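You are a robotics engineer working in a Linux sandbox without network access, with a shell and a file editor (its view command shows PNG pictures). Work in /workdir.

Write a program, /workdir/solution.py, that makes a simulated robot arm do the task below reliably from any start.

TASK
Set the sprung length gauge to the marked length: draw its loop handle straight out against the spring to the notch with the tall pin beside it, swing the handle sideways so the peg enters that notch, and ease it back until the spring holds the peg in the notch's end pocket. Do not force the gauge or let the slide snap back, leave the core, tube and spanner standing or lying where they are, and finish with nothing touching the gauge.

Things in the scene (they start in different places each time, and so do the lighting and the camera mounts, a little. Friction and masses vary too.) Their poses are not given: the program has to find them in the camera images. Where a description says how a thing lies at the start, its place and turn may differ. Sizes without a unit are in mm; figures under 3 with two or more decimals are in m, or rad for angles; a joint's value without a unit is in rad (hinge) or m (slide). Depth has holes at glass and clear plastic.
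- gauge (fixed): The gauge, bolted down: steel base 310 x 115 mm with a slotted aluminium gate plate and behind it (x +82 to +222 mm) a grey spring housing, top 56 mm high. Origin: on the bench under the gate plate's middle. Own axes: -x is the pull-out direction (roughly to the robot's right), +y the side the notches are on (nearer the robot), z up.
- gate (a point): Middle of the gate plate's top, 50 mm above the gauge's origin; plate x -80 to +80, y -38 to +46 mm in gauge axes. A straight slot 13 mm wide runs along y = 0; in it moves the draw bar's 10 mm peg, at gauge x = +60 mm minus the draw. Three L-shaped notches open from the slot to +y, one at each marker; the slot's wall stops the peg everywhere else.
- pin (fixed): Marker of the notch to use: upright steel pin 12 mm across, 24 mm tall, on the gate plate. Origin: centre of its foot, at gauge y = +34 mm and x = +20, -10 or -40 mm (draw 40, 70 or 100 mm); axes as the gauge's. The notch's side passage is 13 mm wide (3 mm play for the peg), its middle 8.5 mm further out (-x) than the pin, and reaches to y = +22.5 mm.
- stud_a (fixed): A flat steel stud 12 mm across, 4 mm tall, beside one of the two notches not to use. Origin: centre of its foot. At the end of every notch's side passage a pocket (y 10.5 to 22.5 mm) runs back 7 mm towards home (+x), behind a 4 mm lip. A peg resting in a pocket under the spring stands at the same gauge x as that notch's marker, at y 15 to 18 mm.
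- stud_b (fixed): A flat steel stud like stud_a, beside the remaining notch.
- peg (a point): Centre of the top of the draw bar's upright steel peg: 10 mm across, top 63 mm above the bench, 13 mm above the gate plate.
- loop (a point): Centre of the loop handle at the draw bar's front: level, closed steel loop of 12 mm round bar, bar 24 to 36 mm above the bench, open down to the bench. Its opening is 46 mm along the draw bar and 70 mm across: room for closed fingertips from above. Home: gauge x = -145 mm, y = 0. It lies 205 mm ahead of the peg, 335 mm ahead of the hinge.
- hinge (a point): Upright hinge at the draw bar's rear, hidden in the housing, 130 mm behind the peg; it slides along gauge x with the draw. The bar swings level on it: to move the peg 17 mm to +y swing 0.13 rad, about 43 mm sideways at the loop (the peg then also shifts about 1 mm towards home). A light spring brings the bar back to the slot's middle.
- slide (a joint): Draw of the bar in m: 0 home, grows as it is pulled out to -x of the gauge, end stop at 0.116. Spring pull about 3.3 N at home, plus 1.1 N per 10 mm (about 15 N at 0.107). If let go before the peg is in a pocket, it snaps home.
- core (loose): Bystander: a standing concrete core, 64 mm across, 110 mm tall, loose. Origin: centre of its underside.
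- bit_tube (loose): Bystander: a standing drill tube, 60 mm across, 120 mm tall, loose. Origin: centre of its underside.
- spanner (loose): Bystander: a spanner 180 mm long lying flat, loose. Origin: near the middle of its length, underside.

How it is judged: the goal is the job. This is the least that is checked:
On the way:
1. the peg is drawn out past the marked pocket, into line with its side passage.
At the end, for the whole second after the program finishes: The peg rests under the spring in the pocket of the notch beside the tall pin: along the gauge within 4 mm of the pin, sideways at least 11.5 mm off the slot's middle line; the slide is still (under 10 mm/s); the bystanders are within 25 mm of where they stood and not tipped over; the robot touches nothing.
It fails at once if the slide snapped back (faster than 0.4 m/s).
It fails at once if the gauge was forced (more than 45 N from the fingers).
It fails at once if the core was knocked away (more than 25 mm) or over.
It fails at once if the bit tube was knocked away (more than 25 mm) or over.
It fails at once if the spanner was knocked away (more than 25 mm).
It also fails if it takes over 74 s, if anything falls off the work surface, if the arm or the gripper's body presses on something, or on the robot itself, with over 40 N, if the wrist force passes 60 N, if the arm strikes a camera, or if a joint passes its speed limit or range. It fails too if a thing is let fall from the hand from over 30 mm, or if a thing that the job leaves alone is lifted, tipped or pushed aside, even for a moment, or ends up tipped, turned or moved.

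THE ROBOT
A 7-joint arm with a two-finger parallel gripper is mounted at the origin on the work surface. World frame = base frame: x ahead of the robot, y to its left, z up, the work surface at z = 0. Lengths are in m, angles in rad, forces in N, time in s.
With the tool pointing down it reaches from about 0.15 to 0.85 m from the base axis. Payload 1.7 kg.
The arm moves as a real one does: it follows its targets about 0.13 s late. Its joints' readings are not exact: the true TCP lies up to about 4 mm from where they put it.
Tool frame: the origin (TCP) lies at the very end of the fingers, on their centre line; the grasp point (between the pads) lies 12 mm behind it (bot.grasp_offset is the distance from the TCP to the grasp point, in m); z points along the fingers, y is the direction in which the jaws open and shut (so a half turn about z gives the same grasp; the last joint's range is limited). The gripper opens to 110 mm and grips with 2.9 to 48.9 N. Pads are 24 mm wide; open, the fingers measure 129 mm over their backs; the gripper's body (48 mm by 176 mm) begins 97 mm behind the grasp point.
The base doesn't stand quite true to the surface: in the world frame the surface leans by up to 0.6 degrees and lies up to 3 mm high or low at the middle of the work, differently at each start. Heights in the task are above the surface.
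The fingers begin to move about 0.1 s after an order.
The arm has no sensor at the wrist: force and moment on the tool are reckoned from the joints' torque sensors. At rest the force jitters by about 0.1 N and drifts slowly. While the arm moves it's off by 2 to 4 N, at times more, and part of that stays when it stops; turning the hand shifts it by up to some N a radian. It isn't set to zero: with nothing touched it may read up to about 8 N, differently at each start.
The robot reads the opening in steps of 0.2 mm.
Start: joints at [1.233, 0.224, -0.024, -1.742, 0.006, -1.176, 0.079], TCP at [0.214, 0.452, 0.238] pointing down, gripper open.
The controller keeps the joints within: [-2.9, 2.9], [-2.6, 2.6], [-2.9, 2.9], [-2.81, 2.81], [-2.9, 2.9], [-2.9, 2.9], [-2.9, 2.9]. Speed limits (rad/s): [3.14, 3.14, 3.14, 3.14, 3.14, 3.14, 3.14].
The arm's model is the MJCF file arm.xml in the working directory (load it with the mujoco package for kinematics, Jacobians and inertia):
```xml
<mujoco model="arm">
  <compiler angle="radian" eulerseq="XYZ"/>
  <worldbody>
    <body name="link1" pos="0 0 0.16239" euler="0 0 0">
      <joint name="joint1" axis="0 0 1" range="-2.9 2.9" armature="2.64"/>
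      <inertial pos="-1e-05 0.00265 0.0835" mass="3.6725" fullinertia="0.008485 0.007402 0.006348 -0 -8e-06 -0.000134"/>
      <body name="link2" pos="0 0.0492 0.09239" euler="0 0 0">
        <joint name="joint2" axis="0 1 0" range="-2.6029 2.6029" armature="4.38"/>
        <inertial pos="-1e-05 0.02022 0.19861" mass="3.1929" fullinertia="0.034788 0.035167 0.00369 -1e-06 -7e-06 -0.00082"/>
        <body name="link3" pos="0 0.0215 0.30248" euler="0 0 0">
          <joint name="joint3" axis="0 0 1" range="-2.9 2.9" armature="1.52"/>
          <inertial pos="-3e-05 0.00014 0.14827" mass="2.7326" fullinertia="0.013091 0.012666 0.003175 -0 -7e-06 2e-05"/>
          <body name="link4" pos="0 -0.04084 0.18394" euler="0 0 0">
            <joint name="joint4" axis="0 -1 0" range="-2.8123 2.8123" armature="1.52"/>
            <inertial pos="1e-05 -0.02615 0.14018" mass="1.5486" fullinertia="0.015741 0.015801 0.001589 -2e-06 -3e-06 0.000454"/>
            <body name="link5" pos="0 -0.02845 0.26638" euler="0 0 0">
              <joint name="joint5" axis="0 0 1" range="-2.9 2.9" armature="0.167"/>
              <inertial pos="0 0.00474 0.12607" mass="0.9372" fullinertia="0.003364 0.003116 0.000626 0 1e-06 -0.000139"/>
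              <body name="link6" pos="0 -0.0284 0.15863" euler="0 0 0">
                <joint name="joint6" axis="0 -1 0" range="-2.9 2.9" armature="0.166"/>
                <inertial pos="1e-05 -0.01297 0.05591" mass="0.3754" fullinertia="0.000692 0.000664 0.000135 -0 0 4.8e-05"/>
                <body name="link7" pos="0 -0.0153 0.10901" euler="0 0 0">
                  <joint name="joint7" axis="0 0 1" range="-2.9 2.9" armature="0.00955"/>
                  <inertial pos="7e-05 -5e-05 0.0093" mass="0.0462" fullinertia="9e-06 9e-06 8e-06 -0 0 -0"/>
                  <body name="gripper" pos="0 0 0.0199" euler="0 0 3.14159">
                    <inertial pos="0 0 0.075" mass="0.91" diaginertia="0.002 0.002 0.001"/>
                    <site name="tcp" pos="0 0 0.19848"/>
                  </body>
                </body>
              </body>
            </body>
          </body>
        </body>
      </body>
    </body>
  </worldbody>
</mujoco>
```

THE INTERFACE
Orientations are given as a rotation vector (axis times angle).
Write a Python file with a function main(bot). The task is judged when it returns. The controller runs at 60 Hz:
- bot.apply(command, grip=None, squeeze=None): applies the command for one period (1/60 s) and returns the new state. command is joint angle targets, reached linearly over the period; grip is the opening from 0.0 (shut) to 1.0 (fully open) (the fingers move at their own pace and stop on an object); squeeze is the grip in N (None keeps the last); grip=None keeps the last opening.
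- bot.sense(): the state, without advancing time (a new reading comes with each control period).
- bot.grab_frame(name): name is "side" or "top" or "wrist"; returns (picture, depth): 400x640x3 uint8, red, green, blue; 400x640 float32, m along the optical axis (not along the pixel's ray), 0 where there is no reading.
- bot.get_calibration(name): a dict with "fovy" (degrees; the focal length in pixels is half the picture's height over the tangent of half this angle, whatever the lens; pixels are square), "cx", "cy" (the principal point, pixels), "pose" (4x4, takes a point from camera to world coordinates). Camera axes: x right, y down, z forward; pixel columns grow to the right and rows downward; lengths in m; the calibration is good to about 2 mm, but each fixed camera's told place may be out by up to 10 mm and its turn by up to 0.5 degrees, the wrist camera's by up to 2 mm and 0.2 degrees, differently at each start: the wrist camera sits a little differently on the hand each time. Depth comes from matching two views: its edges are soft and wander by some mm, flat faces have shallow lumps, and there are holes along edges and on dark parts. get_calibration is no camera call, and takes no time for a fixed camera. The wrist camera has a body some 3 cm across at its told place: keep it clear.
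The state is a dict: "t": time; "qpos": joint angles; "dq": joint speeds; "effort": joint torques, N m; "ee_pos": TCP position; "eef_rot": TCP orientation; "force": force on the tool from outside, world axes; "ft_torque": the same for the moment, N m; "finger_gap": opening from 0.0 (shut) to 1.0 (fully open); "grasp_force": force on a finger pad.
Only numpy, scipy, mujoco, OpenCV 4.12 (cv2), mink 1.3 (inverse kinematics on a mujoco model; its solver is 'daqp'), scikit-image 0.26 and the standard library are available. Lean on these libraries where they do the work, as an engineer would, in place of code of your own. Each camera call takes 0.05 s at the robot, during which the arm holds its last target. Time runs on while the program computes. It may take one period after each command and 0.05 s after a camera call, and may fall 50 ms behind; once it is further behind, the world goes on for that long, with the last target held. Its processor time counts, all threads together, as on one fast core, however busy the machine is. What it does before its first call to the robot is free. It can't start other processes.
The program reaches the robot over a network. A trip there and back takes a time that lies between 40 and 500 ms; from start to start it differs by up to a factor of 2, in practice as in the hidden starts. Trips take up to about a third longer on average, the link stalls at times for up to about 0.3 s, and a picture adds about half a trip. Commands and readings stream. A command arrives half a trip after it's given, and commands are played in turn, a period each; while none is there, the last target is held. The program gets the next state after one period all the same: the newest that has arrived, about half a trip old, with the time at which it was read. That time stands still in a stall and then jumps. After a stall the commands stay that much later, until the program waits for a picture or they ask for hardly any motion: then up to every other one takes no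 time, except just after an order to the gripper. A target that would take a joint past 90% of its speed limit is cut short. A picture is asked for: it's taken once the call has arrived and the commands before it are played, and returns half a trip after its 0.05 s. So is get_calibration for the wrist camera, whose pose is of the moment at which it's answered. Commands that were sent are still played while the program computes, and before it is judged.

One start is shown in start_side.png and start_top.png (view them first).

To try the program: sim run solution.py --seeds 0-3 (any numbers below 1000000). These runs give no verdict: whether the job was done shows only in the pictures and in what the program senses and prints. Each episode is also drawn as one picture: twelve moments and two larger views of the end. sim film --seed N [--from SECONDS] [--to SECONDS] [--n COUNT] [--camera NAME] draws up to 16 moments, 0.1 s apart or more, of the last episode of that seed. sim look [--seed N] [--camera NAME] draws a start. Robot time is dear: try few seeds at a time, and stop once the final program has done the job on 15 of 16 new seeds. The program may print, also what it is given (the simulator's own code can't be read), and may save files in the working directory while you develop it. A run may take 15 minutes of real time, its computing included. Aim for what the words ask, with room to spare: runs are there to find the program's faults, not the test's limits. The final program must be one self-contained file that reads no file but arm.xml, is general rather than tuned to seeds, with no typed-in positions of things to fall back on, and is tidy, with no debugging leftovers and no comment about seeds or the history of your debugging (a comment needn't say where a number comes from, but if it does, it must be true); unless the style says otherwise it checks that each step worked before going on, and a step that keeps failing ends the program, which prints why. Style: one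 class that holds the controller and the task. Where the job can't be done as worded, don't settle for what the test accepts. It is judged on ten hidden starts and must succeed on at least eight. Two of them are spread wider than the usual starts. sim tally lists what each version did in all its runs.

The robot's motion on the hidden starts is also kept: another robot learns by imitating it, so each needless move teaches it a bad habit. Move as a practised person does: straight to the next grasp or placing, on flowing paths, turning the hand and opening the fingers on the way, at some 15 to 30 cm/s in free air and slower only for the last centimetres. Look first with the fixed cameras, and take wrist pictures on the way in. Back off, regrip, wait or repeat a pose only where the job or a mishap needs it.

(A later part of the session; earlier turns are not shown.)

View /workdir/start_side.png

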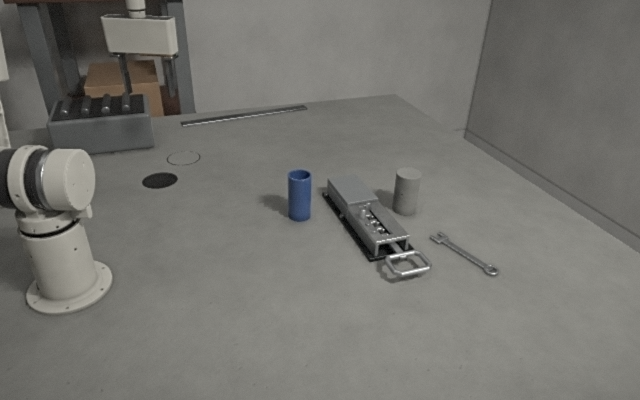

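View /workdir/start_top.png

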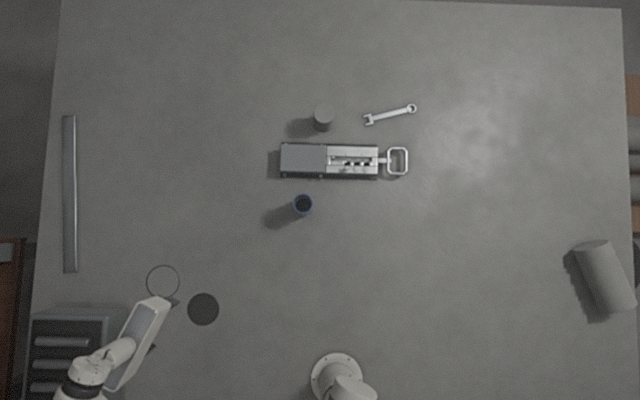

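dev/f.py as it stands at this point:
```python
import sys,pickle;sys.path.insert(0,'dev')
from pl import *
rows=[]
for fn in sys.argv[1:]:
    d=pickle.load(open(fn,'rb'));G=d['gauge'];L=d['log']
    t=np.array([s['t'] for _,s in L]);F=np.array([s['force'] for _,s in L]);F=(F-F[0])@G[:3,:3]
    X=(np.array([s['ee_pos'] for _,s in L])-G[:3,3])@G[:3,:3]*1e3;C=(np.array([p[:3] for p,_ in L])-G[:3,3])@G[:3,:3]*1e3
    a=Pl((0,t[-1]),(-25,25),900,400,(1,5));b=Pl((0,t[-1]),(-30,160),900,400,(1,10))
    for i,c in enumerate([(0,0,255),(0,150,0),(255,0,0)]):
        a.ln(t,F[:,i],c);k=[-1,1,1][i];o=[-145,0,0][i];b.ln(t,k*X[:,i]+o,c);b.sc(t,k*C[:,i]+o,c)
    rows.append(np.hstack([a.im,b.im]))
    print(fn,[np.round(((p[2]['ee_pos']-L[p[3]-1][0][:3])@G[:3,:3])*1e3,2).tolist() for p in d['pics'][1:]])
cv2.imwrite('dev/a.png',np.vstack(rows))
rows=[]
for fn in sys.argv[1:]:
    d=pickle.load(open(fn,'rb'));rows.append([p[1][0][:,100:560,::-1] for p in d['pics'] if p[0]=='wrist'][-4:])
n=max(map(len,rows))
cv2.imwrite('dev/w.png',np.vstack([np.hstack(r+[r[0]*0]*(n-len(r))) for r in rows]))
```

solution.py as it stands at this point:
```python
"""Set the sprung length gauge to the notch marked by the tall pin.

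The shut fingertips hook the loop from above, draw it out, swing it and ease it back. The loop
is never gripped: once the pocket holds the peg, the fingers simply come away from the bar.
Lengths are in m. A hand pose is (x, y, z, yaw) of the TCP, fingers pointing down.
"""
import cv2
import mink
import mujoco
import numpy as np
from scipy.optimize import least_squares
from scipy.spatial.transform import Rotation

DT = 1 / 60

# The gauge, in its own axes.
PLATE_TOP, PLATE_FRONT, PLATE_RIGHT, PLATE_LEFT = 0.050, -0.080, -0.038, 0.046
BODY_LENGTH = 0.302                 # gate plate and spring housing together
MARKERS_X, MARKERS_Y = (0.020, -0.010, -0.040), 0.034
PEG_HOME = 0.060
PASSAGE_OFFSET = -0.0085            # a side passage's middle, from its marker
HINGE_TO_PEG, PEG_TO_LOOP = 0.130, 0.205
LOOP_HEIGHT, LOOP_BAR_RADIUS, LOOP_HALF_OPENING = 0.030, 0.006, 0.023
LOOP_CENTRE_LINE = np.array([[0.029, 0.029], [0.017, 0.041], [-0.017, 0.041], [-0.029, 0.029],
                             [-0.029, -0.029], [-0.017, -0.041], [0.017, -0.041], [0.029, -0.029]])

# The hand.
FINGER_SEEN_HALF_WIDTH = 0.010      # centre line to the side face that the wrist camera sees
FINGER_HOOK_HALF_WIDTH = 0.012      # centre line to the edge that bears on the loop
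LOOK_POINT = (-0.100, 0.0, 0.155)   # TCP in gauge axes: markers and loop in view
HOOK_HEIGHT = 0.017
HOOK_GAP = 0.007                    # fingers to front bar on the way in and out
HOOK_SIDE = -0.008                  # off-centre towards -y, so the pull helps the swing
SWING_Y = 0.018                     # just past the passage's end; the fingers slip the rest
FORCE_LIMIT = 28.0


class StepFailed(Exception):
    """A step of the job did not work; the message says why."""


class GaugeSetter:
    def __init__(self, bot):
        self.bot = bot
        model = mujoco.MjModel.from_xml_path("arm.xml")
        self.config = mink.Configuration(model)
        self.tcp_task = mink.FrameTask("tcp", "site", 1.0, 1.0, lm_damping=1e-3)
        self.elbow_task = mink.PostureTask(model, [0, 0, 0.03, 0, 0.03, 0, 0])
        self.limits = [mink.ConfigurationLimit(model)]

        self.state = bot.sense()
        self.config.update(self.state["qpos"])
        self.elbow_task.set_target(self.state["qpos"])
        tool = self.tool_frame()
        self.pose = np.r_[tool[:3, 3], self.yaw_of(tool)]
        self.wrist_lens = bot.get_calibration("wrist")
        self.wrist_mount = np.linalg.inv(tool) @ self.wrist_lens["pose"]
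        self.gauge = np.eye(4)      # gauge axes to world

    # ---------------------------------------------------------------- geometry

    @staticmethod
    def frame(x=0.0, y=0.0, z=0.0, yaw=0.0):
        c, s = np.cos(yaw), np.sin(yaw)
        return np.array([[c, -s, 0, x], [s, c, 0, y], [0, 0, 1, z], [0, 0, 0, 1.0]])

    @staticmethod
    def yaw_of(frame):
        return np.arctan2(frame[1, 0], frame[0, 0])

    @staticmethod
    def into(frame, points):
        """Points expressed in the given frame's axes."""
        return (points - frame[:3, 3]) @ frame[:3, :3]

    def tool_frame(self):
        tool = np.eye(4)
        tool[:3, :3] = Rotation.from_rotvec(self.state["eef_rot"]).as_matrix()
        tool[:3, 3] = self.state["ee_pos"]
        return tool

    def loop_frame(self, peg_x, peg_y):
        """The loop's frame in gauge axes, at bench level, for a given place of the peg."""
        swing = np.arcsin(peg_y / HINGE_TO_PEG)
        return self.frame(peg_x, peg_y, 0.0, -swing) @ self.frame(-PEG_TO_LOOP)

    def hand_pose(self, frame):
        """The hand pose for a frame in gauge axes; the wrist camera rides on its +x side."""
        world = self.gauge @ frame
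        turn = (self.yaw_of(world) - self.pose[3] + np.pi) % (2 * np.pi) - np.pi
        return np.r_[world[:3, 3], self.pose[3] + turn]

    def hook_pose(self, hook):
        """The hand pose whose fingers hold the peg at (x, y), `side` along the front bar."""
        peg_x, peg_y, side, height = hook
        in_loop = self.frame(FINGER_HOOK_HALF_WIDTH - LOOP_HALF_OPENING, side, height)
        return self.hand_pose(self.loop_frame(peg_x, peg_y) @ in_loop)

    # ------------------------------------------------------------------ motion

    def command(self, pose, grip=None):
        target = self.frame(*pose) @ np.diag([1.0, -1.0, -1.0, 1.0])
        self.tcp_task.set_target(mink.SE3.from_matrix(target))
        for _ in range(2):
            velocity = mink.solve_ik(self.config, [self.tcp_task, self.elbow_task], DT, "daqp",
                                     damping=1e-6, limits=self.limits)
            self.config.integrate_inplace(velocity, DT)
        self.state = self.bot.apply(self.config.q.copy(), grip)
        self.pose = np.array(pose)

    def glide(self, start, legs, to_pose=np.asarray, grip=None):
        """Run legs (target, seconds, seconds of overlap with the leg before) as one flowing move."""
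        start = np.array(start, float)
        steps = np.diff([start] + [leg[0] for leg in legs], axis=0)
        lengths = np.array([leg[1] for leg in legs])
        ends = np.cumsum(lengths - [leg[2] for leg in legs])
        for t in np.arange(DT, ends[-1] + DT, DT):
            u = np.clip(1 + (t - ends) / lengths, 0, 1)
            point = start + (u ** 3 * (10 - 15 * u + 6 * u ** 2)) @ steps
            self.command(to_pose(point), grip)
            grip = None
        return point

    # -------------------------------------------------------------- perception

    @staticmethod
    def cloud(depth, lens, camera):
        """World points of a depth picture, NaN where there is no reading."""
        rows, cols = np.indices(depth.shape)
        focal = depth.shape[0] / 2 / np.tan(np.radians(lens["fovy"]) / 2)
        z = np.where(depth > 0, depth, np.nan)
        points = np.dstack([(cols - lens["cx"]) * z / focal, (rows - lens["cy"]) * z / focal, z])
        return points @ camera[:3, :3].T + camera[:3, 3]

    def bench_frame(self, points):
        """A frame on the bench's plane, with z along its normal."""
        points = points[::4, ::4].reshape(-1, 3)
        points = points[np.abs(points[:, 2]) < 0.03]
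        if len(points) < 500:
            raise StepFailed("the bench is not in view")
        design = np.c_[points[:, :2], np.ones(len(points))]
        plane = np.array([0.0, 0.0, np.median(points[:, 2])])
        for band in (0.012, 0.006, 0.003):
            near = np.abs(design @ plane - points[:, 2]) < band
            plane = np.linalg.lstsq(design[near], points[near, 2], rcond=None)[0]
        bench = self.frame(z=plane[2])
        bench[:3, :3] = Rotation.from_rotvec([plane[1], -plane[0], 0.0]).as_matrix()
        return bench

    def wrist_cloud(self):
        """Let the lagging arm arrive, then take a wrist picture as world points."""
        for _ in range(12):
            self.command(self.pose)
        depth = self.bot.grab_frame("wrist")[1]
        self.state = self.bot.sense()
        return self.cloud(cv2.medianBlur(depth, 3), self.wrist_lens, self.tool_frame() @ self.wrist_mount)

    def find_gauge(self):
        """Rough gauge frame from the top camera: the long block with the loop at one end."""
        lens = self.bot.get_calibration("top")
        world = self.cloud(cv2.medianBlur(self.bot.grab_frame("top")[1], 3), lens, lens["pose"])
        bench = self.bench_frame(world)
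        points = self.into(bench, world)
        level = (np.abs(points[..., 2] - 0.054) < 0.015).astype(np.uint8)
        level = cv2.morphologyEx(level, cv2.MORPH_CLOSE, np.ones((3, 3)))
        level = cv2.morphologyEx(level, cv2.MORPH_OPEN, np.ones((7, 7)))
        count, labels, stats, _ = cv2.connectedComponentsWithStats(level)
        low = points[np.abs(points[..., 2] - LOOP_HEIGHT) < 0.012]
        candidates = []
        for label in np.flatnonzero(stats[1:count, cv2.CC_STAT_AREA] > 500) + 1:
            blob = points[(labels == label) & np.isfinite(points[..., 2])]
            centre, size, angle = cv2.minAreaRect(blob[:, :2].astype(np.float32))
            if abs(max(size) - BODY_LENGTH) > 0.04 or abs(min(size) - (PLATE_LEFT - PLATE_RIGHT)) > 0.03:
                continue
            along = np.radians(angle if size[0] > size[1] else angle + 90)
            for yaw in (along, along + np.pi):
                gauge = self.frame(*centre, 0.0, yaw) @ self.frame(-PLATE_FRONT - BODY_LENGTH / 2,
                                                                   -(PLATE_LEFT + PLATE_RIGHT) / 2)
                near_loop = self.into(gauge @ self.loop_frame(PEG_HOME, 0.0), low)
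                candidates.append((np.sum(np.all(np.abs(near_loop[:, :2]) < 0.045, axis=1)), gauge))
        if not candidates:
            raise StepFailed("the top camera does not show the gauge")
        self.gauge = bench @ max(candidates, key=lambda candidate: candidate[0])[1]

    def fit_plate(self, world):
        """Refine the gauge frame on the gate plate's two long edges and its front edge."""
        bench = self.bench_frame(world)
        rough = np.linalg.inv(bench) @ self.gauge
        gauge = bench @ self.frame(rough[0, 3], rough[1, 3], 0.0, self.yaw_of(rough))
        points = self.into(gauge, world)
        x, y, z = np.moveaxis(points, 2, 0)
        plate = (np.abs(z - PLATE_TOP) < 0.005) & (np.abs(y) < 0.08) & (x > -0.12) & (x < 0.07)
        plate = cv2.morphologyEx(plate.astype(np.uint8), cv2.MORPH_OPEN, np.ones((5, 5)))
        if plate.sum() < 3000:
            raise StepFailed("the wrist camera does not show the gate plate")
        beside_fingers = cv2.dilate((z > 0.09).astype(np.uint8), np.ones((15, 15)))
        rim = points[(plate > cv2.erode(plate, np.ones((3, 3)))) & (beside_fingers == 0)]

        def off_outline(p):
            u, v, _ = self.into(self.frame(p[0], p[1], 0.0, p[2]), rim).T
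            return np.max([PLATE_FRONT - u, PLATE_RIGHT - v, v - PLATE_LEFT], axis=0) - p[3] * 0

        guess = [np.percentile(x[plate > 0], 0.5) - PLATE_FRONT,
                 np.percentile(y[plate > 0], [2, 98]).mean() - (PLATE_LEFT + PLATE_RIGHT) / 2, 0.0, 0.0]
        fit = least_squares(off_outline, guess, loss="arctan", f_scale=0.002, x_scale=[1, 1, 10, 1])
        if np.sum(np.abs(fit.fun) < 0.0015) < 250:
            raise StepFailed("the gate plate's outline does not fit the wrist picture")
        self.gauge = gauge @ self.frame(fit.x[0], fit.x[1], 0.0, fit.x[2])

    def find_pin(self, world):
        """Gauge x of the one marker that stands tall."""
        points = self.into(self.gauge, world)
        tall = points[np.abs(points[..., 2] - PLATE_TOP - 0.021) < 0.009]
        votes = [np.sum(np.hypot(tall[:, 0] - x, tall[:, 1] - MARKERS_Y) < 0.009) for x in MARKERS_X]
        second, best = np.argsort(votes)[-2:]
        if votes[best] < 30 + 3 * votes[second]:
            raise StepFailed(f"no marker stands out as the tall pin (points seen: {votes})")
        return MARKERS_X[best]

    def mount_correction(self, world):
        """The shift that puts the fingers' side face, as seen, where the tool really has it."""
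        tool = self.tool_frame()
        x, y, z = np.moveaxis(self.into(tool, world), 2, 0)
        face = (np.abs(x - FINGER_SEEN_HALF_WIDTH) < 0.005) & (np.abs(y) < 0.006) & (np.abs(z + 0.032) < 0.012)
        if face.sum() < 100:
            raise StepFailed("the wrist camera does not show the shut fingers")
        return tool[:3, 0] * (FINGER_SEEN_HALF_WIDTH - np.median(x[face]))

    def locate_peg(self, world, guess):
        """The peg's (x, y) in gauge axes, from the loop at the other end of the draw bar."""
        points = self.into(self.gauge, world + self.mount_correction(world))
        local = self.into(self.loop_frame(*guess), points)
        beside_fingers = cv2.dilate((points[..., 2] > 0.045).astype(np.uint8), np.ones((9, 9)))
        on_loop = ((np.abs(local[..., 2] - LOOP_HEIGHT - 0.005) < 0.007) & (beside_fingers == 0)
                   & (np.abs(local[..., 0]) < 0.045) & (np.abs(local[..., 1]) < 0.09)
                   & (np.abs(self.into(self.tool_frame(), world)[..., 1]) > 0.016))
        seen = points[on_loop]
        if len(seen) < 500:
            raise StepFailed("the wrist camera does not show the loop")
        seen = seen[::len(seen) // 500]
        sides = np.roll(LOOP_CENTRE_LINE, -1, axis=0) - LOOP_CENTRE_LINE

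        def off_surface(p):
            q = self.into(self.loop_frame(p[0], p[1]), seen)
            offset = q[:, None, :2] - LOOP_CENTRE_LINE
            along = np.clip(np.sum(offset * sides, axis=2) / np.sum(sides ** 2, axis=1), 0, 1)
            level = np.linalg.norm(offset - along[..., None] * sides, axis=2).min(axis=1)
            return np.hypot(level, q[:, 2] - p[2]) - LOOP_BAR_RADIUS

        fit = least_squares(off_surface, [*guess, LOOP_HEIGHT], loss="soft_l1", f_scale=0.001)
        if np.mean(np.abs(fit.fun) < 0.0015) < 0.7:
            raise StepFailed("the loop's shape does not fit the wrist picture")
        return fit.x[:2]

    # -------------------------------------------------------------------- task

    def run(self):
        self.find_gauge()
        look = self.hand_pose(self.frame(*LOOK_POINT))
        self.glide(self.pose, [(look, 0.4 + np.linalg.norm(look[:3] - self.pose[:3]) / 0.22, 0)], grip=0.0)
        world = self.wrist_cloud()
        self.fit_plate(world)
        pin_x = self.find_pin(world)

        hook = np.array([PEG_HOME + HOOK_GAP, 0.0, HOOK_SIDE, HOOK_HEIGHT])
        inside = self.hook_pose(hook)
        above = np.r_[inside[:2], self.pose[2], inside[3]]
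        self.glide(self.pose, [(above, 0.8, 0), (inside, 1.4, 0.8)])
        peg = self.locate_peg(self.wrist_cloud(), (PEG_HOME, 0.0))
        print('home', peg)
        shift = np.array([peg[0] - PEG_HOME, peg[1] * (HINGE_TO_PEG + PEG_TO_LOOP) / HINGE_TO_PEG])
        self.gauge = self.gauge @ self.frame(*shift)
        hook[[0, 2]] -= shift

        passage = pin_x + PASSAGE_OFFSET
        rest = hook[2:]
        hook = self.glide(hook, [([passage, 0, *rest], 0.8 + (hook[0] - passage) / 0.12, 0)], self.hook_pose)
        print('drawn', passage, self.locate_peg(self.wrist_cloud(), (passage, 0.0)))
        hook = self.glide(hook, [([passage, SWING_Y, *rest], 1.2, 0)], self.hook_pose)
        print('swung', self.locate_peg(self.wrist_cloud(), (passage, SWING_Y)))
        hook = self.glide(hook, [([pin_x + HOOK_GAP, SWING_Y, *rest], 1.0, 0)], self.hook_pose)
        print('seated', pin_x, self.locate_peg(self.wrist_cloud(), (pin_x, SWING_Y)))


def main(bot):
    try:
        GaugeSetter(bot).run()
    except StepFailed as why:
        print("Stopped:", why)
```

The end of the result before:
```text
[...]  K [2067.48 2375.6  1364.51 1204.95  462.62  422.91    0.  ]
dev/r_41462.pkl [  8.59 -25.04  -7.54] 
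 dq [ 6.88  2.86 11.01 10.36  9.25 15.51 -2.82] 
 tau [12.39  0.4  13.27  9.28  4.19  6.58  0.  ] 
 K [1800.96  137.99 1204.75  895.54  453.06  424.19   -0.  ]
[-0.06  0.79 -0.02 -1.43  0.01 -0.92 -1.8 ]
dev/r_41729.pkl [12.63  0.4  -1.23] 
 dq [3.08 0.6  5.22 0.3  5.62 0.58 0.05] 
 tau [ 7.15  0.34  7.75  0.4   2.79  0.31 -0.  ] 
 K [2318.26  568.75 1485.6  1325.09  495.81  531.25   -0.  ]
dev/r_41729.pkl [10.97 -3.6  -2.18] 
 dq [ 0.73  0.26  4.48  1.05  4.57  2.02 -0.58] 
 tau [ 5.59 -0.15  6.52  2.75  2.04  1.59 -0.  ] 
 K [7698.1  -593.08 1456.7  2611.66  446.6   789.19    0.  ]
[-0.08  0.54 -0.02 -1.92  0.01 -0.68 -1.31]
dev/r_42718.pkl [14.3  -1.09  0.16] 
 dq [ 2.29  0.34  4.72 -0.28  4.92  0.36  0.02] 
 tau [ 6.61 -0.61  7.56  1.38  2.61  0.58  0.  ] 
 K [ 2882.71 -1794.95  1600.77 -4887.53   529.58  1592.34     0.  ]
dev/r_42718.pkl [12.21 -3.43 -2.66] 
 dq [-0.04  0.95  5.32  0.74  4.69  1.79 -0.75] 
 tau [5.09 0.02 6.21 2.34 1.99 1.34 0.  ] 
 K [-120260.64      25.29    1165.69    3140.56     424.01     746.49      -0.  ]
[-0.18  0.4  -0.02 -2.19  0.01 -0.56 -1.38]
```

```bash
cd /workdir; python3 - <<'E'
s=open('solution.py').read()
def sub(a,b,new):
    global s
    i=s.index(a); j=s.index(b,i); s=s[:i]+new+s[j:]
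s=s.replace('''Lengths are in m. A hand pose is (x, y, z, yaw) of the TCP, fingers pointing down.
''','''Lengths are in m. A hand pose is (x, y, z, yaw, pull): the TCP with the fingers pointing down,
and the spring's pull in N that the arm has to bear there.
''')
sub('# The hand.','class StepFailed','''SPRING_PRELOAD, SPRING_RATE, SLIDE_DRAG = 3.3, 110.0, 1.0       # N, N/m, N

# The arm and its moves.
JOINT_STIFFNESS = np.array([2200, 2200, 1400, 1400, 480, 480, 480.0])       # N m/rad
FINGER_HALF_WIDTH = 0.013           # TCP to where the loop bears on the fingers' edge
LOOK_POINT = (-0.100, 0.0, 0.155)   # TCP in gauge axes: markers and loop in view
HOOK_HEIGHT, CLEAR_HEIGHT = 0.017, 0.100
HOOK_GAP = 0.007                    # fingers to front bar on the way in and out
HOOK_SIDE = -0.011                  # off-centre, so that a blocked swing has room to slip
SWING_Y = 0.018                     # just past the passage's end; the fingers slip the rest
AIM_OFFSETS = (0.0, 0.0025, -0.0025)        # from the passage's middle, one for each try
FORCE_LIMIT, SIDE_FORCE_LIMIT = 28.0, 11.0  # N, change since a move began


''')
s=s.replace("[0.029, -0.029]])\n\nSPRING","[0.029, -0.029]])\nSPRING")
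s=s.replace("self.pose = np.r_[tool[:3, 3], self.yaw_of(tool)]","self.pose = np.r_[tool[:3, 3], self.yaw_of(tool), 0.0]")
sub('    def hand_pose','    # -------------------------------------------------------------- perception','''    def hand_pose(self, frame, pull=0.0):
        """The hand pose for a frame in gauge axes; the wrist camera rides on its +x side."""
        world = self.gauge @ frame
        turn = (self.yaw_of(world) - self.pose[3] + np.pi) % (2 * np.pi) - np.pi
        return np.r_[world[:3, 3], self.pose[3] + turn, pull]

    def hook_pose(self, peg_x, peg_y, loaded=True):
        """The hand pose in the loop with the peg at (x, y): holding it, or a gap off the bar."""
        reach = FINGER_HALF_WIDTH - LOOP_HALF_OPENING + (0.0 if loaded else HOOK_GAP)
        pull = SPRING_PRELOAD + SLIDE_DRAG + SPRING_RATE * (PEG_HOME - peg_x) if loaded else 0.0
        return self.hand_pose(self.loop_frame(peg_x, peg_y) @ self.frame(reach, HOOK_SIDE, HOOK_HEIGHT), pull)

    # ------------------------------------------------------------------ motion

    def command(self, pose, grip=None):
        """One control period towards a hand pose, leaning against the joints' give under the pull."""
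        target = self.frame(*pose[:4]) @ np.diag([1.0, -1.0, -1.0, 1.0])
        self.tcp_task.set_target(mink.SE3.from_matrix(target))
        for _ in range(2):
            velocity = mink.solve_ik(self.config, [self.tcp_task, self.elbow_task], DT, "daqp",
                                     damping=1e-6, limits=self.limits)
            self.config.integrate_inplace(velocity, DT)
        along_draw_bar = self.config.get_frame_jacobian("tcp", "site")[0]
        give = pose[4] * along_draw_bar / JOINT_STIFFNESS
        self.state = self.bot.apply(self.config.q - give, grip)
        self.pose = np.array(pose)

    def glide(self, legs, grip=None, side_limit=FORCE_LIMIT):
        """Run legs (pose, seconds, seconds of overlap with the leg before) as one flowing move.

        Returns False if it had to stop short because the hand met too much force.
        """
        start, force_before = self.pose, self.state["force"]
        poses, seconds, overlaps = map(np.array, zip(*legs))
        steps = np.diff(np.vstack([start, poses]), axis=0)
        ends = np.cumsum(seconds - overlaps)
        for t in np.arange(DT, ends.max() + DT, DT):
            u = np.clip(1 + (t - ends) / seconds, 0, 1)
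            self.command(start + (u ** 3 * (10 - 15 * u + 6 * u ** 2)) @ steps, grip)
            grip = None
            force = self.state["force"] - force_before
            if np.linalg.norm(force) > FORCE_LIMIT or abs(force @ self.gauge[:3, 1]) > side_limit:
                return False
        return True

''')
sub('    def wrist_cloud','    def find_gauge','''    def look(self, camera, read):
        """Hand a picture, as world points, to `read`; take another if that can't make it out."""
        for tries_left in (2, 1, 0):
            if camera == "wrist":
                for _ in range(10):         # the arm lags behind its targets
                    self.command(self.pose)
            depth = cv2.medianBlur(self.bot.grab_frame(camera)[1], 3)
            self.state = self.bot.sense()
            if camera == "wrist":
                lens, place = self.wrist_lens, self.tool_frame() @ self.wrist_mount
            else:
                lens = self.bot.get_calibration(camera)
                place = lens["pose"]
            try:
                return read(self.cloud(depth, lens, place))
            except StepFailed:
                if not tries_left:
                    raise

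''')
s=s.replace("def find_gauge(self):","def find_gauge(self, world):")
sub('        lens = self.bot.get_calibration("top")','        bench = self.bench_frame','')
s=s.replace(", axis=0) - p[3] * 0",", axis=0)").replace("/ 2, 0.0, 0.0]\n        fit","/ 2, 0.0]\n        fit").replace("[1, 1, 10, 1]","[1, 1, 10]")
sub('    def mount_correction','    def locate_peg','')
s=s.replace("world + self.mount_correction(world)","world")
s=s.replace('''(np.abs(local[..., 1]) < 0.09)
                   & (np.abs(self.into(self.tool_frame(), world)[..., 1]) > 0.016))''','(np.abs(local[..., 1]) < 0.09))')
s=s.replace('''    def locate_peg(self, world, guess):''','''    def locate_peg(self, world, guess):''')
sub('    # -------------------------------------------------------------------- task','def main','''    def survey(self, world):
        """Fix the gauge frame on the plate and on the loop at home; returns the pin's x."""
        self.fit_plate(world)
        draw = PEG_HOME - self.locate_peg(world, (PEG_HOME, 0.0))[0]
        if abs(draw) > 0.005:
            raise StepFailed("the loop is not at home")
        self.gauge = self.gauge @ self.frame(-draw)
        return self.find_pin(world)

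    def see_peg(self, *guess):
        return self.look("wrist", lambda world: self.locate_peg(world, guess))

    # -------------------------------------------------------------------- task

    def approach(self):
        """Fly to above the gate plate, shutting the fingers and turning the hand on the way."""
        above = self.hand_pose(self.frame(*LOOK_POINT))
        seconds = 0.4 + np.linalg.norm(above[:3] - self.pose[:3]) / 0.24
        if not self.glide([(above, seconds, 0.0)], grip=0.0):
            raise StepFailed("the hand met something on its way to the gauge")

    def hook_and_draw(self, peg_x):
        """Dip the fingertips into the loop and draw it straight out."""
        inside = self.hook_pose(PEG_HOME, 0.0, loaded=False)
        above = np.r_[inside[:2], self.pose[2], inside[3:]]
        seconds = 0.8 + (PEG_HOME - peg_x) / 0.13
        if not self.glide([(above, 0.8, 0.0), (inside, 1.3, 0.8), (self.hook_pose(peg_x, 0.0), seconds, 0.25)]):
            raise StepFailed("too much force while hooking and drawing the loop")

    def swing_and_seat(self, hold_x, pin_x):
        """Line the peg up by holding it at hold_x, swing it in and ease it back into the pocket."""
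        self.glide([(self.hook_pose(hold_x, 0.0), 0.35, 0.0),
                    (self.hook_pose(hold_x, SWING_Y), 1.2, 0.25),
                    (self.hook_pose(pin_x, SWING_Y, loaded=False), 1.1, 0.2)], side_limit=SIDE_FORCE_LIMIT)

    def back_to_slot(self, hold_x, peg_y):
        """Draw the peg into line with the passage again and swing it back to the slot's middle."""
        if not self.glide([(self.hook_pose(hold_x, peg_y), 0.8, 0.0), (self.hook_pose(hold_x, 0.0), 1.0, 0.1)]):
            raise StepFailed("too much force while taking the peg back to the slot")

    def lift_out(self):
        if not self.glide([(self.pose + [0, 0, CLEAR_HEIGHT - HOOK_HEIGHT, 0, 0], 0.9, 0.0)]):
            raise StepFailed("the fingers caught on the loop on their way out")

    def run(self):
        self.look("top", self.find_gauge)
        self.approach()
        pin_x = self.look("wrist", self.survey)
        hold_x = passage_x = pin_x + PASSAGE_OFFSET
        self.hook_and_draw(hold_x)

        for offset in AIM_OFFSETS:
            miss = passage_x + offset - self.see_peg(hold_x, 0.0)[0]
            if abs(miss) > 0.010:
                raise StepFailed(f"the loop is {miss * 1000:.0f} mm from where the fingers should hold it")
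            hold_x += miss
            self.swing_and_seat(hold_x, pin_x)
            peg_x, peg_y = self.see_peg(pin_x, SWING_Y)
            if abs(peg_x - pin_x) < 0.003 and peg_y > 0.0135:
                self.let_go(pin_x)
                print(f"Gauge set to a draw of {(PEG_HOME - pin_x) * 1000:.0f} mm.")
                return
            self.back_to_slot(hold_x, peg_y)

        if self.glide([(self.hook_pose(PEG_HOME, 0.0, loaded=False), 2.0, 0.0)]):
            self.lift_out()
        raise StepFailed(f"the peg did not seat in the marked pocket in {len(AIM_OFFSETS)} tries")


''')
s=s.replace('''    def lift_out(self):
        if not self.glide([(self.pose + [0, 0, CLEAR_HEIGHT - HOOK_HEIGHT, 0, 0], 0.9, 0.0)]):
''','''    def lift_out(self, peg_x, peg_y):
        """Rise out of the resting loop, first coming off its bar if the last move was cut short."""
        free = self.hook_pose(peg_x, peg_y, loaded=False)
        legs = [] if np.allclose(free, self.pose) else [(free, 0.6, 0.0)]
        if not self.glide(legs + [(free + [0, 0, CLEAR_HEIGHT - HOOK_HEIGHT, 0, 0], 0.9, 0.0)]):
''').replace("self.let_go(pin_x)","self.lift_out(pin_x, SWING_Y)").replace("self.lift_out()","self.lift_out(PEG_HOME, 0.0)")
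open('solution.py','w').write(s)
t=open('dev/tail.py').read()
t=t.replace("def main(bot):","""_lp=GaugeSetter.locate_peg
def _l(s,w,g):
    r=_lp(s,w,g); print('t %.2f'%s.state['t'],'guess',np.array(g)*1e3,'peg',np.round(r*1e3,1)); return r
GaugeSetter.locate_peg=_l
_gl=GaugeSetter.glide
def _g(s,*a,**k):
    r=_gl(s,*a,**k)
    if not r: print('GUARD',s.state['t'])
    return r
GaugeSetter.glide=_g
def main(bot):""")
open('dev/tail.py','w').write(t)
E
mkdir -p dev/old; mv dev/r_* dev/old
cat solution.py dev/tail.py > dev/t.py; sim run dev/t.py --seeds 1-4; python3 dev/f.py $(ls -tr dev/r_*)
```

View /workdir/dev/a.png

```text
seed 1: ran (11.76 s)
  peaks (forces smoothed over 0.04 s; joint_speed as a share of its limit): {'wrist_N': 15.99, 'joint_speed': 0.39}
  printed:
    t 3.60 guess [60.  0.] peg [61.3  0.1]
    t 6.75 guess [-48.5   0. ] peg [-45.8  -0. ]
    t 9.40 guess [-40.  18.] peg [-40.7  17.4]
    Gauge set to a draw of 100 mm.
    dev/r_41462.pkl
seed 2: ran (11.47 s)
  peaks (forces smoothed over 0.04 s; joint_speed as a share of its limit): {'wrist_N': 12.55, 'joint_speed': 0.31}
  printed:
    t 3.54 guess [60.  0.] peg [60.4  0.3]
    t 6.47 guess [-18.5   0. ] peg [-16.7   0.3]
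    t 9.12 guess [-10.  18.] peg [-10.7  17.6]
    Gauge set to a draw of 70 mm.
    dev/r_41729.pkl
seed 3: ran (11.65 s)
  peaks (forces smoothed over 0.04 s; joint_speed as a share of its limit): {'wrist_N': 9.59, 'joint_speed': 0.37}
  printed:
    t 3.74 guess [60.  0.] peg [60.3  0.1]
    t 6.51 guess [11.5  0. ] peg [13.8 -0.3]
    t 9.24 guess [20. 18.] peg [19.3 15.2]
    Gauge set to a draw of 40 mm.
    dev/r_41983.pkl
seed 4: ran (12.81 s, 0.07 s of it while the program computed)
  peaks (forces smoothed over 0.04 s; joint_speed as a share of its limit): {'wrist_N': 16.62, 'joint_speed': 0.33}
  printed:
    t 4.22 guess [60.  0.] peg [60.5  0.4]
    t 7.58 guess [-48.5   0. ] peg [-44.8   0.3]
    t 10.37 guess [-40.  18.] peg [-40.   17.6]
    Gauge set to a draw of 100 mm.
    dev/r_41358.pkl
seed 1 drawn, picture: /workdir/pics/film_13_1.png
seed 2 drawn, picture: /workdir/pics/film_13_2.png
seed 3 drawn, picture: /workdir/pics/film_13_3.png
seed 4 drawn, picture: /workdir/pics/film_13_4.png
4 run
dev/r_41729.pkl [[0.3, 0.2, 0.16], [0.89, 0.26, -0.29], [-0.41, 0.05, 0.02]]
dev/r_41462.pkl [[0.38, 0.06, 0.2], [1.36, -0.69, 0.18], [-0.87, 0.37, 0.08]]
dev/r_41983.pkl [[0.3, 0.08, 0.15], [0.11, -0.19, 0.13], [-0.44, 0.07, 0.04]]
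dev/r_41358.pkl [[0.23, 0.09, 0.11], [1.15, -0.06, 0.2], [-0.63, 0.17, 0.04]]
```

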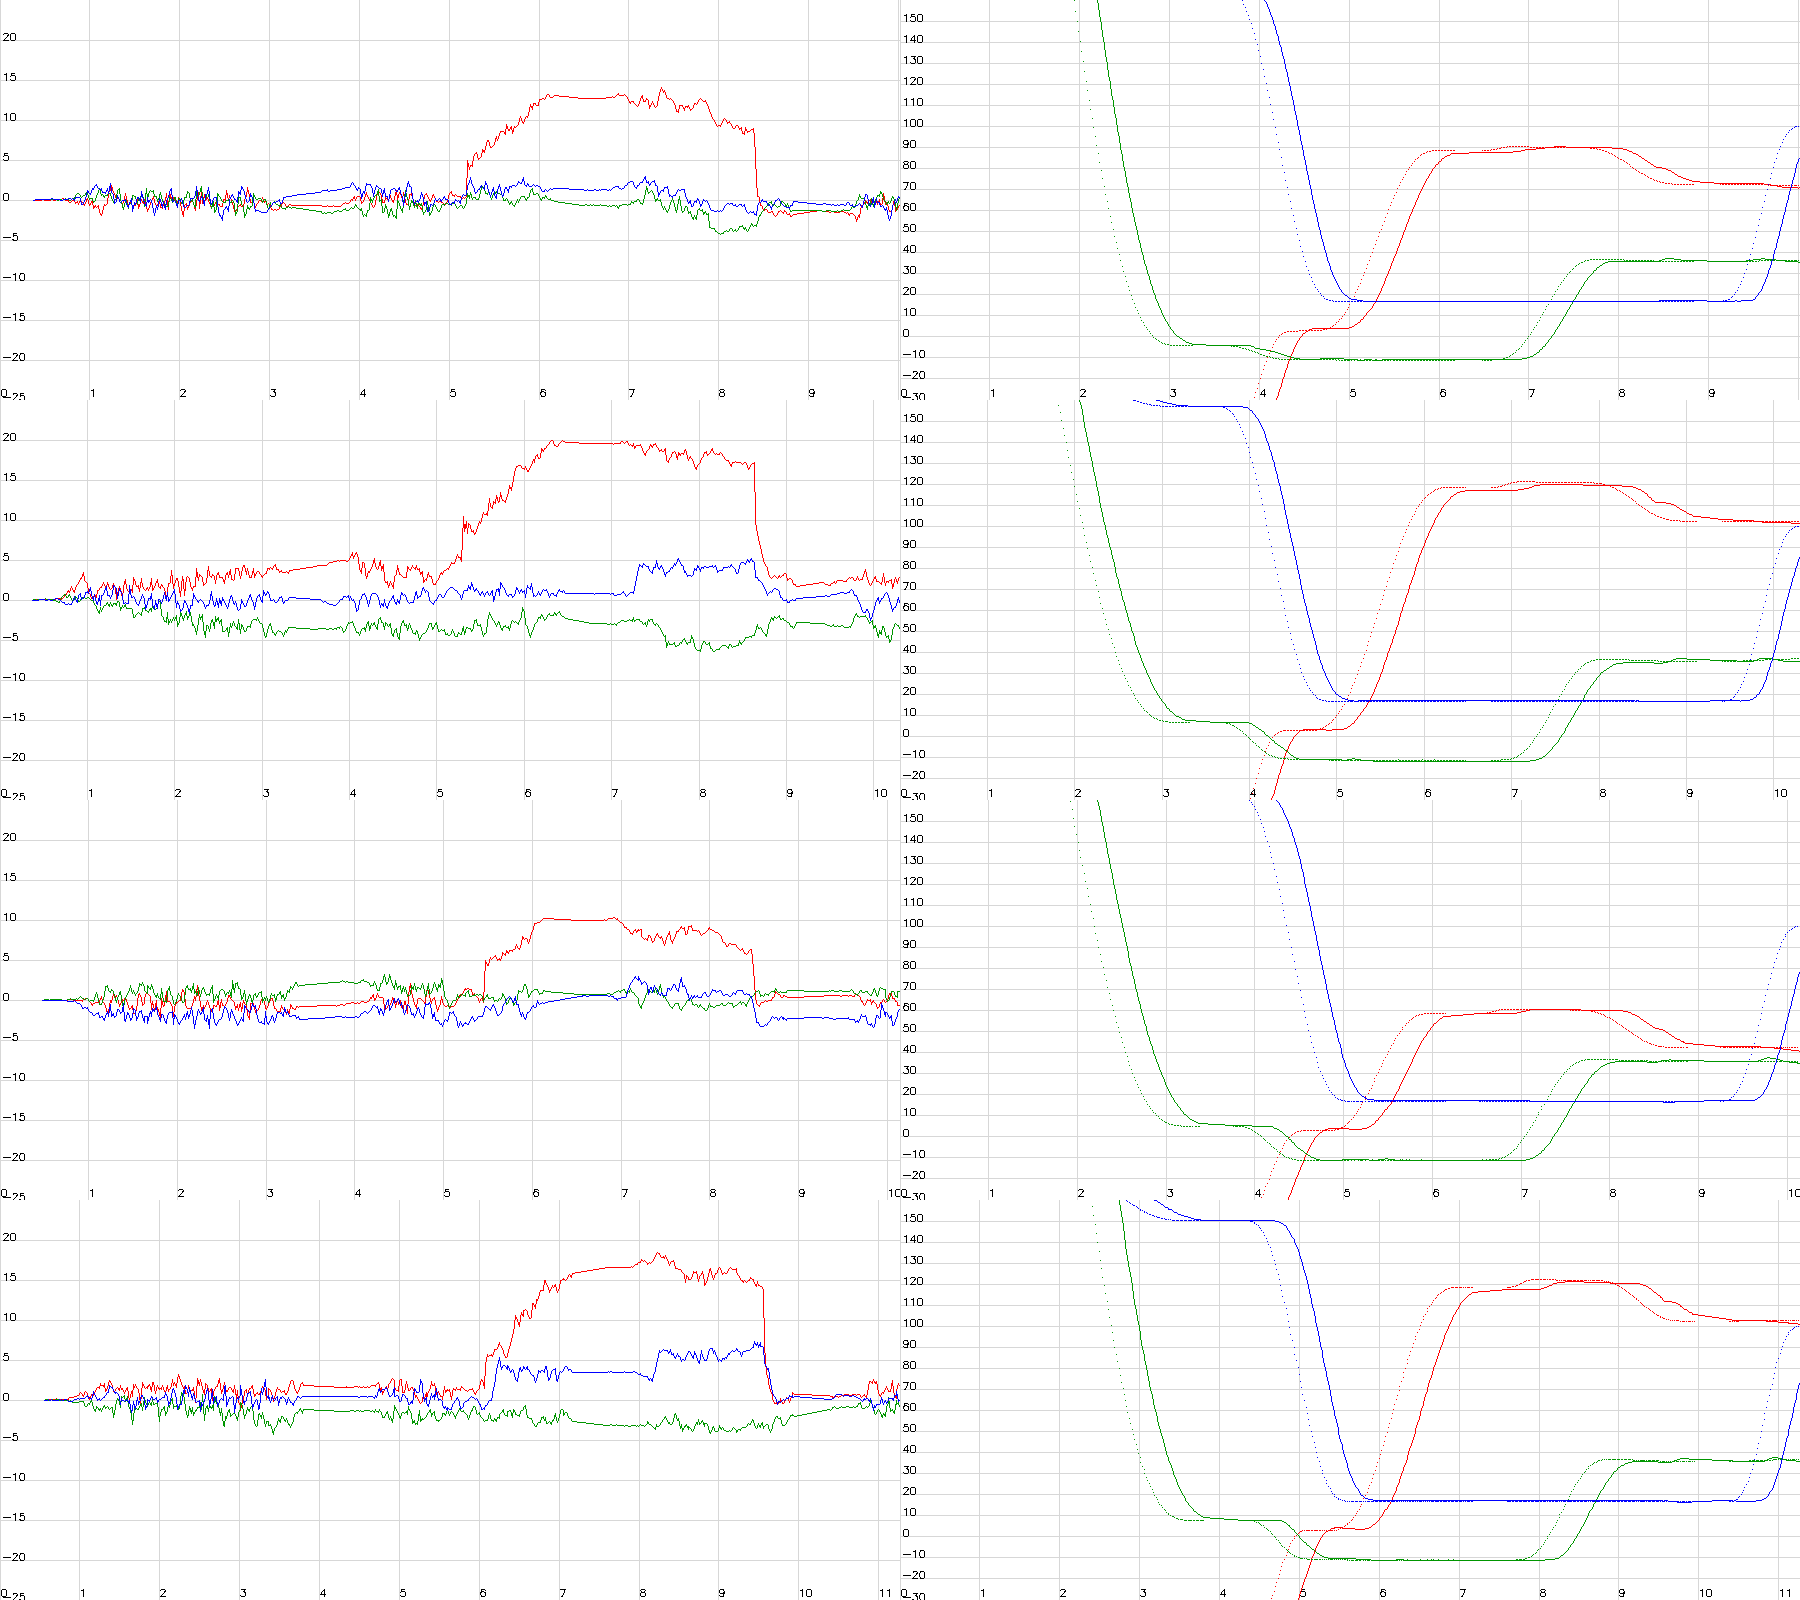

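```bash
cd /workdir; sed -i 's/^FINGER_HALF_WIDTH = 0.013 .*/FINGER_HALF_WIDTH = 0.012/; s/3.3, 110.0, 1.0 /3.3, 110.0, 1.5 /' solution.py
mv dev/r_* dev/old
(cat solution.py dev/tail.py; echo 'AIM_OFFSETS=(-0.006,0.0)') > dev/t.py; sim run dev/t.py --seeds 3
(cat solution.py dev/tail.py; echo 'AIM_OFFSETS=(0.008,0.0)') > dev/t.py; sim run dev/t.py --seeds 4
(cat solution.py dev/tail.py; echo 'AIM_OFFSETS=(-0.007,)') > dev/t.py; sim run dev/t.py --seeds 0;  python3 dev/f.py $(ls -tr dev/r_*)
```

View /workdir/dev/a.png

View /workdir/pics/film_13_1.png

```text
seed 3: ran (11.65 s)
  peaks (forces smoothed over 0.04 s; joint_speed as a share of its limit): {'wrist_N': 18.75, 'joint_speed': 0.37}
  printed:
    t 3.74 guess [60.  0.] peg [60.3  0.1]
    t 6.51 guess [11.5  0. ] peg [12.7 -0.2]
    t 9.24 guess [20. 18.] peg [19.5 15.3]
    Gauge set to a draw of 40 mm.
    dev/r_41983.pkl
seed 3 drawn, picture: /workdir/pics/film_14_3.png
1 run
seed 4: ran (11.44 s, 0.07 s of it while the program computed)
  peaks (forces smoothed over 0.04 s; joint_speed as a share of its limit): {'wrist_N': 23.5, 'joint_speed': 0.33}
  printed:
    t 4.22 guess [60.  0.] peg [60.5  0.4]
    t 7.58 guess [-48.5   0. ] peg [-45.7   0.3]
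    GUARD 8.4417
    t 9.03 guess [-40.  18.] peg [-42.   2.]
    GUARD 9.9
    Stopped too much force while taking the peg back to the slot
    dev/r_41358.pkl
seed 4 drawn, picture: /workdir/pics/film_15_4.png
1 run
seed 0: ran (10.53 s)
  peaks (forces smoothed over 0.04 s; joint_speed as a share of its limit): {'wrist_N': 21.59, 'joint_speed': 0.33}
  printed:
    t 3.67 guess [60.  0.] peg [59.8  0.5]
    t 6.70 guess [-18.5   0. ] peg [-17.8   0.4]
    GUARD 7.5167
    t 8.07 guess [-10.  18.] peg [-24.3   2.3]
    GUARD 9.0083
    Stopped too much force while taking the peg back to the slot
    dev/r_42718.pkl
seed 0 drawn, picture: /workdir/pics/film_16_0.png
1 run
dev/r_41983.pkl [[0.3, 0.08, 0.15], [0.07, -0.22, 0.17], [-0.38, 0.04, 0.02]]
dev/r_41358.pkl [[0.23, 0.09, 0.11], [1.15, -0.07, 0.21], [-0.27, -6.9, 1.44]]
dev/r_42718.pkl [[0.13, 0.16, 0.1], [0.6, 0.22, -0.05], [0.47, -8.91, 2.12]]
```

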